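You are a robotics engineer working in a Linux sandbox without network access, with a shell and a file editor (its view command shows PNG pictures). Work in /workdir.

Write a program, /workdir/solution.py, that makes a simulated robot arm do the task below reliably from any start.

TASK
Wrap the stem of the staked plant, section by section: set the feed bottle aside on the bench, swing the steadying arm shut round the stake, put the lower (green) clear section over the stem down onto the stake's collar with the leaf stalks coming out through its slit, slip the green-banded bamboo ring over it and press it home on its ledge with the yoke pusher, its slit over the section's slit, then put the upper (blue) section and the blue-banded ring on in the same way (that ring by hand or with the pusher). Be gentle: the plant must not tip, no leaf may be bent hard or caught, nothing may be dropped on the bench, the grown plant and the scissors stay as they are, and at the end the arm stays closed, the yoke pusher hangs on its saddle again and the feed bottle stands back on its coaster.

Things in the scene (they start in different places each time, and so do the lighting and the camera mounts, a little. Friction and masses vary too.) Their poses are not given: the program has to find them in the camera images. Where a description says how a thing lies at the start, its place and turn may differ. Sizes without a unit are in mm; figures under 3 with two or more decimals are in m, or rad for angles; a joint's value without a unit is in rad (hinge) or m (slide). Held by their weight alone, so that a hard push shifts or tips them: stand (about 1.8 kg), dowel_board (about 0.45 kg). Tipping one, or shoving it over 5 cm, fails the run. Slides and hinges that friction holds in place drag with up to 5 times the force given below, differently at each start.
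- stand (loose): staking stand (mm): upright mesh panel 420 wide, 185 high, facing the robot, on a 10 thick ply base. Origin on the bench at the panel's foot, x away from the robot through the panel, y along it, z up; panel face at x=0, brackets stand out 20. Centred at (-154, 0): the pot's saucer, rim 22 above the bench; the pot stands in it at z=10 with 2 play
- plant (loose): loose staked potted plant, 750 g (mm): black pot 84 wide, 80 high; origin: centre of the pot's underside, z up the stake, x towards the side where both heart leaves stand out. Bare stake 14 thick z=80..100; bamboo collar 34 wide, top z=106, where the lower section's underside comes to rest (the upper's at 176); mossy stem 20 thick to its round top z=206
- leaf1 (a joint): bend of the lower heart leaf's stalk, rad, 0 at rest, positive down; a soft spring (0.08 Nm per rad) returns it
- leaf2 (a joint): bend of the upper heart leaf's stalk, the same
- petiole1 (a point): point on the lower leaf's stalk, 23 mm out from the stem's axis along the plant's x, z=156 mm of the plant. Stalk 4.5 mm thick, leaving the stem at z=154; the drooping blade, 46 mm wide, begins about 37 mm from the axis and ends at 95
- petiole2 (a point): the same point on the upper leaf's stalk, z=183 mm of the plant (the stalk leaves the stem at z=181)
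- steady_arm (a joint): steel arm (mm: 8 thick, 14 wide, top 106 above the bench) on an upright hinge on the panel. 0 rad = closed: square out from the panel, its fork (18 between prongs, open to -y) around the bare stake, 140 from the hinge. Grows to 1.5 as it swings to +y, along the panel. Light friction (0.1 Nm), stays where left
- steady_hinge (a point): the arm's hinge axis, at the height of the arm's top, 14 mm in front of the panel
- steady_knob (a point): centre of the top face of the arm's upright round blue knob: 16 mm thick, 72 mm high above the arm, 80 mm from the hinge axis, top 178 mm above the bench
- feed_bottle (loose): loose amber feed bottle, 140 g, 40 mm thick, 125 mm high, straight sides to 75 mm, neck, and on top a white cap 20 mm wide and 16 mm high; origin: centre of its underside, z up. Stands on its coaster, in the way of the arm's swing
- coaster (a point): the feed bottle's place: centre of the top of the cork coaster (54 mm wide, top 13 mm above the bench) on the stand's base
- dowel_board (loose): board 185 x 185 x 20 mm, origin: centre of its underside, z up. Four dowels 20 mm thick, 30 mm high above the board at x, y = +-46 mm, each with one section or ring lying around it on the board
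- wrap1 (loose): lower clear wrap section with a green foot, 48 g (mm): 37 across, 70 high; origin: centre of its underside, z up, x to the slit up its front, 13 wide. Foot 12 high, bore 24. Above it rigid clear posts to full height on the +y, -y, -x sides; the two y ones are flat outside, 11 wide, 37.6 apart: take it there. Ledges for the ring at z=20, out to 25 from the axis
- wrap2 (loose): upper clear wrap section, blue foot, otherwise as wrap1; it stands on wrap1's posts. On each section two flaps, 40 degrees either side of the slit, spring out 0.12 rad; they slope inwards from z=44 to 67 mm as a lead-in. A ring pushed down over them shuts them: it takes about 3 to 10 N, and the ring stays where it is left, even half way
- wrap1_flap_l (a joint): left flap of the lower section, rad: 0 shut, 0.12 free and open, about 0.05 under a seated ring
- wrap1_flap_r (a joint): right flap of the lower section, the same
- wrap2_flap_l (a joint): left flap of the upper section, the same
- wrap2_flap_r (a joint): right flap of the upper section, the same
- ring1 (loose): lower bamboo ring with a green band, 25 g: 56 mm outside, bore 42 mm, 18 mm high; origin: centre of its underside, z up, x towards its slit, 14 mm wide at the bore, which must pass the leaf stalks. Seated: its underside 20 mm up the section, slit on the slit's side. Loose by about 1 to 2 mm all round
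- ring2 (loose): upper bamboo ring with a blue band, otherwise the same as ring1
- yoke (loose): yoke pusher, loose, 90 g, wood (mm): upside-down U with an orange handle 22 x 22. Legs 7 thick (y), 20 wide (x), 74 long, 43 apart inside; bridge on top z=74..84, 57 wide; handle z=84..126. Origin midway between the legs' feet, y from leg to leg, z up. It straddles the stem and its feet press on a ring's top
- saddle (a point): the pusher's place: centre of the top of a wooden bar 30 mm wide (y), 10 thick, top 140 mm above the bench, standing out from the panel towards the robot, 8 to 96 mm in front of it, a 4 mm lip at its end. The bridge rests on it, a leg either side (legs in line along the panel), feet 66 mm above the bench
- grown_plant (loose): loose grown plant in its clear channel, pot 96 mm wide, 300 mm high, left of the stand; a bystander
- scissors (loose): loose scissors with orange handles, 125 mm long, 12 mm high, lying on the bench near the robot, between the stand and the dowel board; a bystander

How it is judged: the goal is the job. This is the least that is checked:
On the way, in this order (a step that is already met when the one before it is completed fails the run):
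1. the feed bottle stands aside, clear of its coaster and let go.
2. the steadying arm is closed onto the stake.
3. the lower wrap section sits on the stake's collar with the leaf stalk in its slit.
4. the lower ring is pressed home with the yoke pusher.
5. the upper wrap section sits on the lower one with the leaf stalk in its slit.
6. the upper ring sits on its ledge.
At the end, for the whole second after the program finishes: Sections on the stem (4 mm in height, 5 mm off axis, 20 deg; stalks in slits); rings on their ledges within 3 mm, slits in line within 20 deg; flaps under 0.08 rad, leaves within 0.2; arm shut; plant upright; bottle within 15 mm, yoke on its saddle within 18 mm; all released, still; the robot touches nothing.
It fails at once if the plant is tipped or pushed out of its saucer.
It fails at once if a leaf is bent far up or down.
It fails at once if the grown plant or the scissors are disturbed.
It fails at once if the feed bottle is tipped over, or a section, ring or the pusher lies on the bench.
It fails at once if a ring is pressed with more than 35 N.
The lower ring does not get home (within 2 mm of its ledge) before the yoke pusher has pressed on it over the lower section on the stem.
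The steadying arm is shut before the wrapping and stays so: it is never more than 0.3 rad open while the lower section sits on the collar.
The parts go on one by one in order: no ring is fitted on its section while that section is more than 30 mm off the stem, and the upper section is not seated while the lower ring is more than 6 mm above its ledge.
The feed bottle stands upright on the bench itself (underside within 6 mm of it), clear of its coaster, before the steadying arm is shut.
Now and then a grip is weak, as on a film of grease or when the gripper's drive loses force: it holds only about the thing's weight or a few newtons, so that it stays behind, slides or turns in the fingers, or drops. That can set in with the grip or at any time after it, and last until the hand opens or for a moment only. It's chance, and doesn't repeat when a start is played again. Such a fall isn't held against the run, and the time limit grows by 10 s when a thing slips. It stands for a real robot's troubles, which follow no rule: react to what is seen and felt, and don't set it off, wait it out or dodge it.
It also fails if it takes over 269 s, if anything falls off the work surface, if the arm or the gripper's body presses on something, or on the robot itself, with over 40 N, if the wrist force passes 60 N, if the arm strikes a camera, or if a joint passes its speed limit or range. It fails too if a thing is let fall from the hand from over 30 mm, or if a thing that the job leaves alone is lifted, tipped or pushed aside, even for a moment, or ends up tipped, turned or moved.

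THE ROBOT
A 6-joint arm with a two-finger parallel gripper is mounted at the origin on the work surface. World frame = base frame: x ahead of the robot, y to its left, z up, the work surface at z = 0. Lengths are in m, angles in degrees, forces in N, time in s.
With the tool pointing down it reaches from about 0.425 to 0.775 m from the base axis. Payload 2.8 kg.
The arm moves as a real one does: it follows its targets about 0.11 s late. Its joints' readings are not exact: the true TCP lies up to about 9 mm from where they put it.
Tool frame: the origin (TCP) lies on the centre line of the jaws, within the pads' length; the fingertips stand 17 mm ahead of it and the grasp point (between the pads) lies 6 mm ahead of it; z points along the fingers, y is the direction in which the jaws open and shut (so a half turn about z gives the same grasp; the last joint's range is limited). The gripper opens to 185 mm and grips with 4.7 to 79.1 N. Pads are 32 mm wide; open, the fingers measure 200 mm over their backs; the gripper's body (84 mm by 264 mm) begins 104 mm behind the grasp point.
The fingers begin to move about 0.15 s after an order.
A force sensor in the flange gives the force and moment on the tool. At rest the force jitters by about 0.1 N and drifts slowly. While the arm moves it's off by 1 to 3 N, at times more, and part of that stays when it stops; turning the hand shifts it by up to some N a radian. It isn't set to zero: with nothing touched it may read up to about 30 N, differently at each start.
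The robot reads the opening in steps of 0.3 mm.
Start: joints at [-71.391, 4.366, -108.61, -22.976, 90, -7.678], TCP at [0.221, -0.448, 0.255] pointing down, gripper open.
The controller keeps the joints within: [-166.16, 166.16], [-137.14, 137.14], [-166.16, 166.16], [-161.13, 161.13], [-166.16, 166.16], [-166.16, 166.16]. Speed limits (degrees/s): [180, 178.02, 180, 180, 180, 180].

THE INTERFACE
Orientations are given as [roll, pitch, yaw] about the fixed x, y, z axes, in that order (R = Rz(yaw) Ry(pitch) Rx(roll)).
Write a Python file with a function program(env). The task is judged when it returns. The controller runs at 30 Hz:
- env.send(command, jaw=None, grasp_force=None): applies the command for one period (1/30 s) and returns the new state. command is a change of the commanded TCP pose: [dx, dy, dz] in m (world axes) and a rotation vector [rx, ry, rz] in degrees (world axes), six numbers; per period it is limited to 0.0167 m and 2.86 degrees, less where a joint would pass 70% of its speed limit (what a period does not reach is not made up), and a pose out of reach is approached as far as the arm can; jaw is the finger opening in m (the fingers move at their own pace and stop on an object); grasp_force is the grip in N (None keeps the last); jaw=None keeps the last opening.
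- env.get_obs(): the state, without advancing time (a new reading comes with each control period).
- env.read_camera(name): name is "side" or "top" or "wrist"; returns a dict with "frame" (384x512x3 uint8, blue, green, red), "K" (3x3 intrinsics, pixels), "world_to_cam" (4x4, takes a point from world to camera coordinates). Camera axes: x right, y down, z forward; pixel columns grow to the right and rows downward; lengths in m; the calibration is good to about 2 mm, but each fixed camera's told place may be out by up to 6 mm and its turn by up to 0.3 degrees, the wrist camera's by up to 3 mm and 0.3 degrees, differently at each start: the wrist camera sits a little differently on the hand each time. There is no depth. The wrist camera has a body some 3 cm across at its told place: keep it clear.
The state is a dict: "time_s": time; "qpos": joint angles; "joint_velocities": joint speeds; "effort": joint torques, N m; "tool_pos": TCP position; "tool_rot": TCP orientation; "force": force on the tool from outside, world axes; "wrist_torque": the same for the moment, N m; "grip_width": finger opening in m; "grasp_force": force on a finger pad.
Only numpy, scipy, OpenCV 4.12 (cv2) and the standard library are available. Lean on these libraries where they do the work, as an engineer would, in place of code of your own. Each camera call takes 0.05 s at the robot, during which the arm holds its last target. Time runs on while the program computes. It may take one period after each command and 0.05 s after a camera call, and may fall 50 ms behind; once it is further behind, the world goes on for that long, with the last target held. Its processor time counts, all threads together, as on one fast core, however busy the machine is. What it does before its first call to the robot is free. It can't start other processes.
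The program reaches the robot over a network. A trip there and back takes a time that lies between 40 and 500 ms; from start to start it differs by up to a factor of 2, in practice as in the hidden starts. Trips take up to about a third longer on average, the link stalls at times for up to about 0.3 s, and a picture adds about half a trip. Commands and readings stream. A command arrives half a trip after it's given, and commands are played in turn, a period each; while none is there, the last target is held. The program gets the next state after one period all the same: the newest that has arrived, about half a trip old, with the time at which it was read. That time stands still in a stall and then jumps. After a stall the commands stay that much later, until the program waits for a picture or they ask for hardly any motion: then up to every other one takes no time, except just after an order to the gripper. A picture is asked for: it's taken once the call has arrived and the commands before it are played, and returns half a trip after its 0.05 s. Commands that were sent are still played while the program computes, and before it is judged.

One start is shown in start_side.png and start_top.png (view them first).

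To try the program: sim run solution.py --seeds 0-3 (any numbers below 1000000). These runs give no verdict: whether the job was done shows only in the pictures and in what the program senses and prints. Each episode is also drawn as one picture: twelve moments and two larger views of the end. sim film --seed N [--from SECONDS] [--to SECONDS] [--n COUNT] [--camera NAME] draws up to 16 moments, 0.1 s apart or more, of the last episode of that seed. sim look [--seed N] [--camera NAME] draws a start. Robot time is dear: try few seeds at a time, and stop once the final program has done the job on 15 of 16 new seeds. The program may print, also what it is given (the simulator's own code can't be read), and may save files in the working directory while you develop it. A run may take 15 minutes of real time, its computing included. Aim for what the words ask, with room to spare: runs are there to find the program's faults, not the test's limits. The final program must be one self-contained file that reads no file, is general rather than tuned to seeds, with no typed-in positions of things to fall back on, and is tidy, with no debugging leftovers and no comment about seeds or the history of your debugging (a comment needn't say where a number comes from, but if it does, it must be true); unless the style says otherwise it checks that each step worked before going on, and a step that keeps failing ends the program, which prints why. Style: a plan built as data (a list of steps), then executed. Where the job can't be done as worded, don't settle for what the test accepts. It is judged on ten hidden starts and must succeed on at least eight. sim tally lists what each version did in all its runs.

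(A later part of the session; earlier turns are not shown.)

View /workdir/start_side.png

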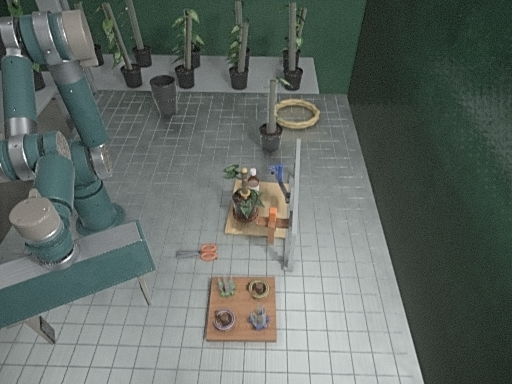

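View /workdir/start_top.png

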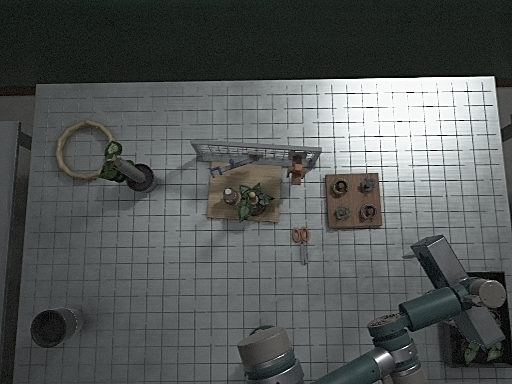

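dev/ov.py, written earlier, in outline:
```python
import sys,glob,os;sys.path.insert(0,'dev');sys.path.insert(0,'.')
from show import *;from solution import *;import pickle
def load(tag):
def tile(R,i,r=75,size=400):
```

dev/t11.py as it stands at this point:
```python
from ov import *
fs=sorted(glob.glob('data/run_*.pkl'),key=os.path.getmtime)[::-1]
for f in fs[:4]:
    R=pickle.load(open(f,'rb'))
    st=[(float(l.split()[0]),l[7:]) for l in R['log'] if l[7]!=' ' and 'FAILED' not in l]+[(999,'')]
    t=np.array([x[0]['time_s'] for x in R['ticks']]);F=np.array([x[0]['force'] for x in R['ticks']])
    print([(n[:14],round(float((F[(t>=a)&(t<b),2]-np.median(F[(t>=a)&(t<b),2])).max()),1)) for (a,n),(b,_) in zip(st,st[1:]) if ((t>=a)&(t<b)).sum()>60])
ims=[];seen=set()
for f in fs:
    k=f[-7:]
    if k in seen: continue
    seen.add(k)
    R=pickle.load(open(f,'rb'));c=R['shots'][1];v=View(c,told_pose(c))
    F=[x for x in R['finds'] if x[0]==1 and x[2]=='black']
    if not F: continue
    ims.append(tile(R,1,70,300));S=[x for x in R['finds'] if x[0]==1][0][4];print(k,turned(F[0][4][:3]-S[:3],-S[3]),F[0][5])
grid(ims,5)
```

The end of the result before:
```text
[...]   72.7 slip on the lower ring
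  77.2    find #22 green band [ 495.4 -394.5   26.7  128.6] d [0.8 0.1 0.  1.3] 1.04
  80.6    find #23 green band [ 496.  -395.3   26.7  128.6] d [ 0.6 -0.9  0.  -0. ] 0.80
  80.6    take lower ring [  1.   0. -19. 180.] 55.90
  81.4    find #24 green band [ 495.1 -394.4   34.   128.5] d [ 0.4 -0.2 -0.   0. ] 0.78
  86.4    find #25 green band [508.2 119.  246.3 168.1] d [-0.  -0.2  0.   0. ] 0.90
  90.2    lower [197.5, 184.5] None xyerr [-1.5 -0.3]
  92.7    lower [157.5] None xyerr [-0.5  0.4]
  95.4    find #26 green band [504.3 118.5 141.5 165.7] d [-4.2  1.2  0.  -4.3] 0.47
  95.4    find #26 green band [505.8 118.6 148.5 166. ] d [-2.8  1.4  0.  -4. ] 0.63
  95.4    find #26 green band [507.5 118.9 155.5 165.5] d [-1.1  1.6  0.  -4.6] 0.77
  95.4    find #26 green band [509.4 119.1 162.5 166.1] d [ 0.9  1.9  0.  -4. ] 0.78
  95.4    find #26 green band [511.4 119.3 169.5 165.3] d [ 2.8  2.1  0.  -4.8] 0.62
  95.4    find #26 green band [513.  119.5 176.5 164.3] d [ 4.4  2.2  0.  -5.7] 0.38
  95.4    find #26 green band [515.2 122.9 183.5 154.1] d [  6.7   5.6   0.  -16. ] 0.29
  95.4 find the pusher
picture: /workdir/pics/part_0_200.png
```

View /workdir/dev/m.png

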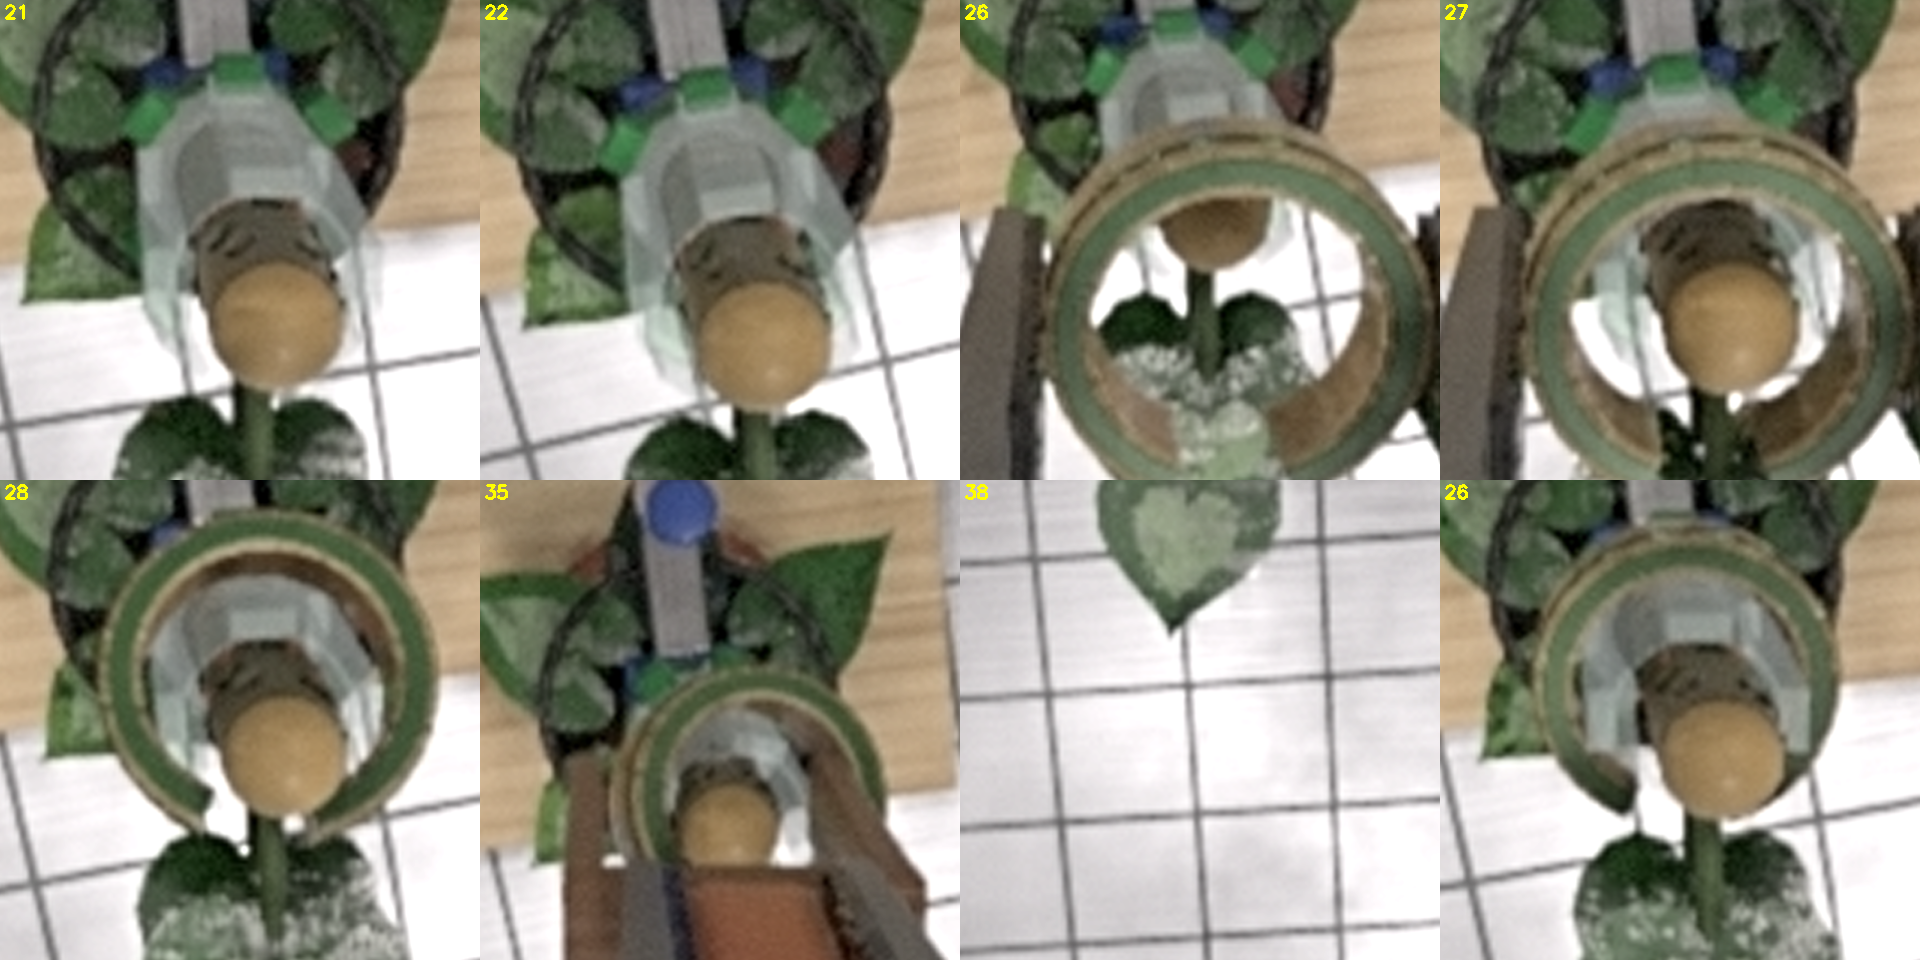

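```bash
cd /workdir && cat > dev/t13.py <<'E'
from ov import *
import re
fs=sorted(glob.glob('data/run_*.pkl'),key=os.path.getmtime)[-25:]
for f in fs:
    R=pickle.load(open(f,'rb'))
    T=np.array([x[0]['time_s'] for x in R['ticks']]);F=np.array([x[0]['force'] for x in R['ticks']]);P=np.array([x[0]['tool_pos'] for x in R['ticks']])*1e3
    for w,r,nm in((WRAP1,RING1,'lower'),(WRAP2,RING2,'upper')):
        S=[x for x in R['finds'] if x[2]==w.mark.colour and len(x[1])==5 and x[3][2]>100 and x[3][2]<200]
        if not S: continue
        i,_,_,g,p,s=S[-1];v=View(R['shots'][i],R['shots'][i]['cam'])
        q=v.find(w.mark,g,3)
        loc=lambda p:np.r_[turned(p[:3]-g[:3],-g[3])[:2],wrap(p[3]-g[3])]
        t0=R['shots'][i]['t']
        L=[l for l in R['log'] if float(l[:6])>t0+1 and ' lower [' in l and float(re.findall(r'\[([\d.]+)',l)[0])>140][:3]
        B=[x for x in R['finds'] if x[2]==r.mark.colour and x[0]>i and x[3][2]>100]
        idx=[x[0] for x in B];B=[x for x in B if idx.count(x[0])>3];B=[x for x in B if x[0]==B[0][0]]
        b=max(B,key=lambda x:x[5]) if B else None
        pk=''
        if L:
            t1=float(L[0][:6]);m=(T>t1-1.4)&(T<t1);pk=(F[m,2].max()-np.median(F[(T>t1-2.6)&(T<t1-1.4),2])).round(1)
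        print(f[-14:-4],nm,'free',loc(p),'%.2f'%s,'fixed',loc(q.pose)[:2],'%.2f'%q.score,'ring',loc(b[4])[1:] if b else '','pk',pk,[re.sub(r'.*\] (\S+) xyerr',r'\1',l) for l in L[:2]])
E
python3 dev/t13.py
```

```text
222147_163 lower free [-0.4 -1.2 -1. ] 0.45 fixed [-0.4 -1. ] 0.44 ring [-1.2 -1.5] pk 0.6 ['None [-0.1  0.7]', 'None [-0.3 -0.5]']
222147_163 upper free [ 1.1 -0.7  0.1] 0.78 fixed [ 1.1 -0.7] 0.78 ring [-0.4 -3.4] pk 1.3 ['None [-0.1 -0.2]', '211.07 [ 1.1 -0.7]']
n_222154_4 lower free [ 0.3 -1.6 -1.7] 0.56 fixed [ 0.3 -1.4] 0.55 ring [-0.7 -2.5] pk 1.1 ['None [-0.1  0.6]', 'None [-0.1 -0.6]']
n_222154_4 upper free [ 0.6 -1.   0.4] 0.76 fixed [ 0.6 -1. ] 0.76 ring [-1.3  0.2] pk 0.6 ['None [-0.1 -0.4]', '211.39 [ 2.2 -0.2]']
222156_581 lower free [-0.  -2.3 -1.5] 0.45 fixed [-0.  -2.2] 0.44 ring [-0.9 -2.5] pk 0.9 ['None [-0.  0.]', 'None [-0.1 -0.3]']
222156_581 upper free [ 0.  -0.1 -0.3] 0.67 fixed [-0.  -0.1] 0.67 ring [ 0.3 -1.2] pk 1.2 ['None [ 0.  -0.3]', '212.07 [ 1.8 -0. ]']
222472_326 lower free [-0.1 -1.9 -2.4] 0.44 fixed [-0.1 -1.5] 0.44 ring [-1.3 -6.8] pk 0.7 ['None [-0.   0.3]', 'None [-0.6 -0.3]']
222472_326 upper free [ 0.6 -1.1  0.5] 0.80 fixed [ 0.6 -1.1] 0.80 ring [-0.7  7.4] pk 0.9 ['None [-0.1 -0.4]', '211.85 [ 0.8 -0.8]']
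222658_454 lower free [-0.4 -1.3 -1.5] 0.48 fixed [-0.3 -1. ] 0.47 ring [-0.7 -0.2] pk 0.6 ['None [0.1 0.5]', 'None [-0.3 -0.5]']
222658_454 upper free [ 0.  -1.2  0.2] 0.78 fixed [ 0.  -1.2] 0.78 ring [-1.6  1.4] pk 1.0 ['None [-0.1 -0.6]', '212.30 [ 1.3 -0.7]']
222670_231 lower free [-1.6 -2.4 -5.7] 0.44 fixed [-0.7 -1.5] 0.40 ring [-2.1 -2.6] pk 6.7 ['187.93 [ 0.8 -0.5]', 'None [-0.2  0.6]']
222670_231 upper free [ 0.4 -1.2 -0.7] 0.71 fixed [ 0.5 -1.1] 0.70 ring [-1.   1.7] pk 0.8 ['None [-0.1 -0.6]', '211.45 [ 0.6 -0.3]']
223691_277 lower free [ 0.1 -0.3 -2. ] 0.49 fixed [0.4 0.3] 0.48 ring [ 0.2 -1.7] pk 0.5 ['None [-0.1  0.1]', 'None [-0.1 -0.5]']
223691_277 upper free [-0.2  0.4 -0. ] 0.77 fixed [-0.2  0.5] 0.77 ring [0.7 3.4] pk 0.6 ['None [-0.1  0.2]', '211.00 [0.  0.5]']
223699_165 lower free [-1.3 -2.3 -5.8] 0.47 fixed [-0.4 -0.8] 0.44 ring [-2.1 -4.8] pk 6.5 ['187.29 [-1.  -0.1]', 'None [-0.3  0.1]']
223699_165 upper free [-0.2 -0.8  0. ] 0.60 fixed [-0.2 -0.8] 0.60 ring  pk 5.4 ['197.31 [0.  0.1]']
223838_989 lower free [-0.3  0.1 -1. ] 0.53 fixed [-0.3  0.2] 0.53 ring [ 0.1 -0.2] pk 0.6 ['None [-0.1  0.2]', 'None [-0.2 -0.4]']
223838_989 upper free [ 0.1  0.2 -0.4] 0.86 fixed [0.1 0.3] 0.86 ring [0.4 1.8] pk 0.8 ['None [-0. -0.]', '212.08 [2.1 0.3]']
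223891_992 lower free [-0.8 -1.  -4.2] 0.48 fixed [-0.2  0.3] 0.47 ring [-1.1  1.7] pk 0.6 ['None [-0.1  0. ]', 'None [-0.1  0. ]']
223891_992 upper free [0.3 0.2 0.1] 0.79 fixed [0.3 0.2] 0.79 ring [0.8 0.9] pk 1.3 ['None [-0.2  0.3]', '211.38 [1.6 0.1]']
224509_579 lower free [-0.8 -1.9 -2.5] 0.43 fixed [-0.7 -1.8] 0.42 ring [-1.7  0.3] pk 0.7 ['None [-0. -0.]', 'None [-0.3  0. ]']
224509_579 upper free [ 0.  -0.  -0.5] 0.77 fixed [0.1 0. ] 0.76 ring [-0.5  1.5] pk 1.0 ['None [-0.   0.1]', '211.44 [ 1.8 -0.6]']
231667_386 lower free [-0.7 -1.  -2.3] 0.49 fixed [-0.2 -0.3] 0.48 ring [-0.1 -1.8] pk 0.9 ['None [-0.  -0.5]', 'None [-0.5 -0.2]']
231667_386 upper free [0.5 0.1 0.2] 0.66 fixed [0.5 0.1] 0.66 ring [0.3 0.6] pk 0.9 ['None [-0.2  0.1]', '211.07 [-0.2 -0.3]']
231717_165 lower free [-0.1 -0.2 -2.6] 0.52 fixed [0.2 0.3] 0.50 ring [-0.9 -3.6] pk 6.6 ['187.22 [-1.2  0.4]', 'None [-0.3  0.5]']
231717_165 upper free [ 0.4 -0.4  0.3] 0.74 fixed [ 0.4 -0.4] 0.74 ring [-1.1 -0.9] pk 0.8 ['None [-0.1  0.2]', '211.74 [0.2 0. ]']
231733_168 lower free [-1.3 -1.4 -1.7] 0.47 fixed [-1.1 -1. ] 0.46 ring [-1.1 -0.7] pk 0.8 ['None [-0.   0.1]', 'None [-0.2 -0.3]']
231733_168 upper free [0.6 0.  0.2] 0.73 fixed [0.6 0. ] 0.73 ring [0.2 0.6] pk 0.8 ['None [-0.1 -0.1]', '212.05 [1.9 0.1]']
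231759_228 lower free [-1.  -0.6 -0.6] 0.51 fixed [-1.  -0.6] 0.51 ring [-0.9 -0.2] pk 0.7 ['None [ 0.  -0.5]', 'None [-0.2  0.5]']
231759_228 upper free [-0.4 -0.8  0.1] 0.72 fixed [-0.4 -0.8] 0.72 ring [-0.3  0.9] pk 0.8 ['None [-0.1  0.3]', '211.62 [0.9 0.3]']
232602_547 lower free [ 0.1 -2.1 -3.8] 0.42 fixed [ 0.2 -1.2] 0.39 ring [-2. -4.] pk 6.5 ['None [-1.5 -0.3]', 'None [-0.5  0.4]']
232826_658 lower free [-0.5 -1.4 -1.1] 0.43 fixed [-0.5 -1.1] 0.43 ring [-1.6  0.5] pk 0.6 ['None [-0.1  0.6]', 'None [-0.1 -0.8]']
232826_658 upper free [0.1 0.6 0.3] 0.82 fixed [0.1 0.6] 0.82 ring [0.  0.6] pk 0.6 ['None [-0.1  0.3]', '211.08 [0.7 0.4]']
232846_194 lower free [-0.9 -1.3 -2.8] 0.43 fixed [-0.3 -0.5] 0.42 ring [-1.8 -0.3] pk 5.5 ['None [-1.8  0.9]', 'None [-0.5  0.5]']
232846_194 upper free [ 0.  -0.5  0.7] 0.76 fixed [ 0.  -0.6] 0.75 ring [-0.4  0.7] pk 1.8 ['None [-0.2  0.1]', '211.86 [ 1.3 -0.4]']
232982_600 lower free [-0.6 -0.2 -1.2] 0.48 fixed [-0.6 -0. ] 0.48 ring [-0.6 -2.3] pk 0.6 ['None [ 0.  -0.6]', 'None [-0.4  0.7]']
232982_600 upper free [0.5 0.2 0.5] 0.76 fixed [0.5 0.2] 0.76 ring [ -8.2 -13.4] pk 1.5 ['None [-0.1 -0.5]', 'None [ 0.1 -0.8]']
233697_547 lower free [ 0.7 -1.9 -2.1] 0.41 fixed [ 0.8 -1.3] 0.40 ring [-0.8 -2.3] pk 6.3 ['190.32 [-1.8 -0. ]', '187.45 [-0.9 -0.5]']
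```

```bash
cd /workdir && cat > dev/t14.py <<'E'
from ov import *
fs=sorted(glob.glob('data/run_*.pkl'),key=os.path.getmtime)[-25:];D=[]
for f in fs:
    R=pickle.load(open(f,'rb'))
    S=[x for x in R['finds'] if x[2]=='green' and len(x[1])==5 and 100<x[3][2]<200]
    if not S: continue
    U=[x for x in R['finds'] if x[2]=='blue' and len(x[1])==5 and 100<x[3][2]<200]
    D.append((f[-14:-4],R['shots'][S[-1][0]],S[-1][3],S[-1][4]))
    if f[-14:-4] in('222670_231','223699_165','231717_165','232602_547','232846_194','233697_547'):
        T=np.array([x[0]['time_s'] for x in R['ticks']]);F=np.array([x[0]['force'] for x in R['ticks']]);M=np.array([x[0]['wrist_torque'] for x in R['ticks']]);P=np.array([x[0]['tool_pos'] for x in R['ticks']])*1e3
        p=S[-1][4];m=np.where((T>R['shots'][S[-1][0]]['t']+8)&(np.hypot(*(P[:,:2]-p[:2]).T)<6)&(P[:,2]-19<p[2]+72))[0][0]
        f0,m0=F[m-8:m].mean(0),M[m-8:m].mean(0);k=m+np.where(F[m:,2]-f0[2]>4)[0][:5]
        df,dm=F[k].mean(0)-f0,M[k].mean(0)-m0;L=.224
        r=np.array([(-L*df[0]-dm[1])/df[2],(dm[0]-L*df[1])/df[2],0])*1e3
        print(f[-14:-4],'z',P[k[0],2]-19-p[2]-70,'contact',turned(r,-p[3]),'F',turned(df,-p[3]))
pickle.dump(D,open('data/lower.pk','wb'))
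ims=[]
for n,c,g,p in D[4:20]:
    v=View(c,c['cam']);ctr=v.project(g[:3]+(0,0,30));rg,gb=v.chroma
    a=np.clip(crop(c['frame'],ctr,36,250/72)*1.3,0,255).astype(np.uint8)
    m=np.dstack([np.clip(-rg*300,0,255).astype(np.uint8)]*3)
    ims+=[a,crop(m,ctr,36,250/72)]
grid(ims,8)
E
python3 dev/t14.py
```

View /workdir/dev/m.png

```text
222670_231 z -4.310190044668971 contact [20.  -0.8  0. ] F [1.  0.4 5.6]
223699_165 z -2.5288620804228117 contact [26.4 -1.5  0. ] F [0.7 0.4 5.3]
231717_165 z -3.2788323093093794 contact [ 28.3 -14.5   0. ] F [0.3 0.2 5.2]
232602_547 z -3.3057875846086517 contact [-22.   -3.7   0. ] F [0.6 1.4 4.9]
232846_194 z -2.44169308767745 contact [1.  1.5 0. ] F [0.1 0.2 4.6]
233697_547 z -0.538513639017765 contact [19.  24.3  0. ] F [0.7 1.  5.5]
```

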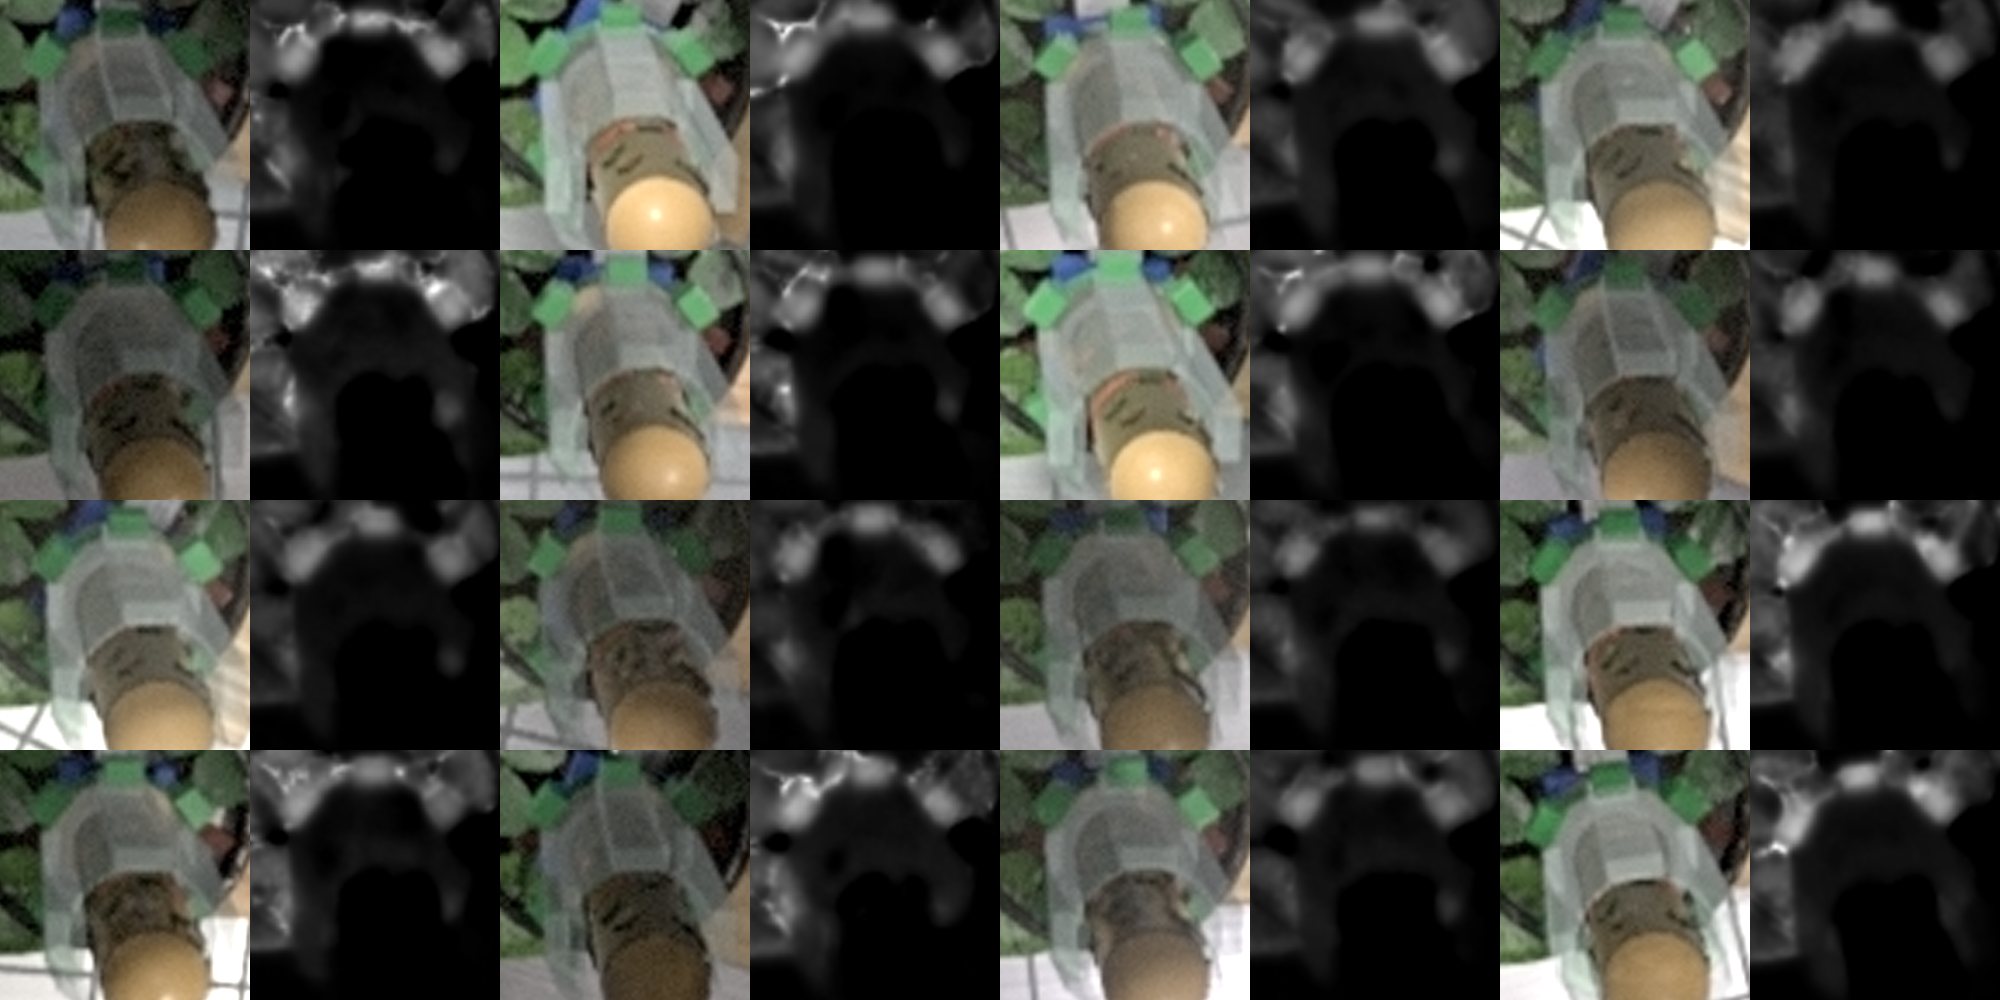

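```bash
cd /workdir && cat > dev/t15.py <<'E'
from ov import *
D=pickle.load(open('data/lower.pk','rb'))
om=View.mask
def mask(s,c):
    rg,gb=s.chroma;g=cv2.GaussianBlur(s.image[...,1],(0,0),.5);med=np.median(g)
    if c=='a': return (ramp(-rg,.1,.3)*ramp(g/med,.15,.6)*ramp(gb,0,.15)).astype(np.float32)
    if c=='b': return (ramp(-rg*g/med,.05,.35)*ramp(gb,0,.15)).astype(np.float32)
    if c=='c': return (ramp(-rg,.12,.3)*g/med*ramp(gb,0,.15)).astype(np.float32)
    return om(s,c)
View.mask=mask
res=[];ims=[]
for n,c,g,p in D:
    v=View(c,c['cam']);row=[]
    for mk in (WRAP1.mark,Mark(LEDGES[1:4],'green'),Mark(LEDGES[1:4],'a'),Mark(LEDGES[1:4],'b'),Mark(LEDGES[1:4],'c')):
        m=v.find(mk,g,3,NEARBY);p=m.pose;row.append(np.r_[turned(p[:3]-g[:3],-g[3])[:2],wrap(p[3]-g[3]),m.score])
    res.append(row);print(n,*row)
    ctr=v.project(g[:3]+(0,0,20));r=36;s=330/72
    a=np.clip(crop(c['frame'],ctr,r,s)*1.3,0,255).astype(np.uint8)
    for so in LEDGES[1:4]+[box((-18.5,-12),(-5.5,5.5),(70,))]: cv2.polylines(a,[cv2.convexHull(np.int32((v.project(placed(so,p))-ctr+r)*s))],True,(0,0,255),1)
    ims.append(a)
np.set_printoptions(precision=2);print(np.mean(res,0));print(np.std(res,0));print(np.min(res,0)[:,3]);grid(ims,5)
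E
python3 dev/t15.py
```

View /workdir/dev/m.png

```text
222147_163 [-0.4 -1.2 -1.   0.4] [-0.4 -0.   1.8  0.7] [-0.6 -0.7  1.9  0.8] [-0.6 -0.7  1.7  0.5] [-0.7 -0.7  1.7  0.5]
n_222154_4 [ 0.3 -1.6 -1.7  0.6] [ 0.4 -0.6  1.   0.8] [ 0.2 -1.1  0.7  0.8] [ 0.6 -0.8  1.5  0.6] [ 0.4 -0.9  1.1  0.7]
222156_581 [-0.  -2.3 -1.5  0.4] [ 0.1 -1.7 -0.1  0.6] [-0.6 -0.5  4.   0.8] [-0.6 -0.6  3.9  0.8] [-0.5 -0.7  3.2  1.1]
222472_326 [-0.1 -1.9 -2.4  0.4] [-0.2 -1.1  0.4  0.7] [-0.5 -0.9  2.   0.9] [-0.2 -0.9  1.2  0.7] [-0.4 -0.9  1.4  0.8]
222658_454 [-0.4 -1.3 -1.5  0.5] [-0.  -0.2  1.6  0.6] [-0.6 -0.8  2.3  0.8] [-0.7 -0.7  2.1  0.7] [-0.6 -0.6  2.5  0.7]
222670_231 [-1.6 -2.4 -5.7  0.4] [-0.5  0.   1.3  0.6] [-1.2 -0.6  0.5  0.8] [-1.2 -0.7  0.9  0.8] [-1.2 -0.6  0.9  0.9]
223691_277 [ 0.1 -0.3 -2.   0.5] [ 0.5  0.5 -0.8  0.7] [-0.1  0.8  1.1  0.8] [-0.1  1.   1.6  0.8] [-0.1  1.   1.5  0.9]
223699_165 [-1.3 -2.3 -5.8  0.5] [-0.4 -0.1  0.7  0.7] [-0.6 -0.4  0.4  0.9] [-0.4 -0.4  0.1  0.7] [-0.5 -0.4  0.3  0.8]
223838_989 [-0.3  0.1 -1.   0.5] [-0.2  0.3 -0.2  0.6] [-0.6  0.6  0.8  0.7] [-0.9  0.9  1.8  0.6] [-0.6  0.6  0.9  0.6]
223891_992 [-0.8 -1.  -4.2  0.5] [-0.2  1.   0.6  0.7] [-0.8  0.   0.1  0.9] [-0.7  0.3  0.4  0.9] [-0.8  0.3  0.2  1.1]
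224509_579 [-0.8 -1.9 -2.5  0.4] [-0.4 -1.  -0.2  0.6] [-1.  -0.6  1.1  0.8] [-1.2 -0.6  1.7  0.9] [-1.1 -0.7  1.8  1. ]
231667_386 [-0.7 -1.  -2.3  0.5] [-0.1  0.7  1.5  0.6] [-0.4  0.4  2.2  0.9] [-0.1  0.5  2.8  0.6] [-0.3  0.8  3.2  0.6]
231717_165 [-0.1 -0.2 -2.6  0.5] [0.1 0.8 0.5 0.7] [-0.2  0.9  0.6  0.9] [ 0.1  0.9 -0.1  0.7] [0.  0.9 0.5 0.8]
231733_168 [-1.3 -1.4 -1.7  0.5] [-1.1 -0.1  1.   0.7] [-1.2 -0.6  1.2  0.8] [-1.1 -0.1  3.1  0.7] [-1.1 -0.2  3.3  0.7]
231759_228 [-1.  -0.6 -0.6  0.5] [-0.9  0.2  1.5  0.7] [-1.5 -0.   1.7  0.8] [-1.2  0.2  1.4  0.5] [-1.5 -0.   2.   0.6]
232602_547 [ 0.1 -2.1 -3.8  0.4] [ 0.5 -0.   0.2  0.6] [ 0.2 -0.4  2.   0.9] [ 0.1 -0.4  2.7  0.8] [ 0.2 -0.2  2.4  0.7]
232826_658 [-0.5 -1.4 -1.1  0.4] [-0.5 -0.5  1.8  0.7] [-1.  -0.4  2.3  0.9] [-0.8 -0.4  0.5  0.8] [-0.9 -0.4  1.3  0.8]
232846_194 [-0.9 -1.3 -2.8  0.4] [-0.2 -0.1  1.3  0.6] [-0.7 -0.3  2.2  0.8] [-0.9 -0.8  1.3  0.7] [-0.6 -0.6  2.3  0.7]
232982_600 [-0.6 -0.2 -1.2  0.5] [-0.4  0.6  0.9  0.7] [-1.1  0.5  1.3  0.9] [-0.8  0.6  0.6  0.7] [-1.   0.6  1.1  0.8]
233697_547 [ 0.7 -1.9 -2.1  0.4] [ 0.8 -0.7  0.6  0.6] [0.7 0.4 5.1 0.9] [0.7 0.5 5.8 0.8] [0.9 0.6 5.3 0.7]
[[-0.48 -1.32 -2.38  0.47]
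 [-0.15 -0.1   0.78  0.65]
 [-0.59 -0.18  1.67  0.84]
 [-0.5  -0.11  1.76  0.72]
 [-0.52 -0.1   1.84  0.76]]
[[0.57 0.74 1.44 0.04]
 [0.45 0.67 0.72 0.05]
 [0.53 0.58 1.18 0.05]
 [0.56 0.65 1.36 0.11]
 [0.57 0.64 1.2  0.16]]
[0.41 0.57 0.74 0.48 0.54]
```

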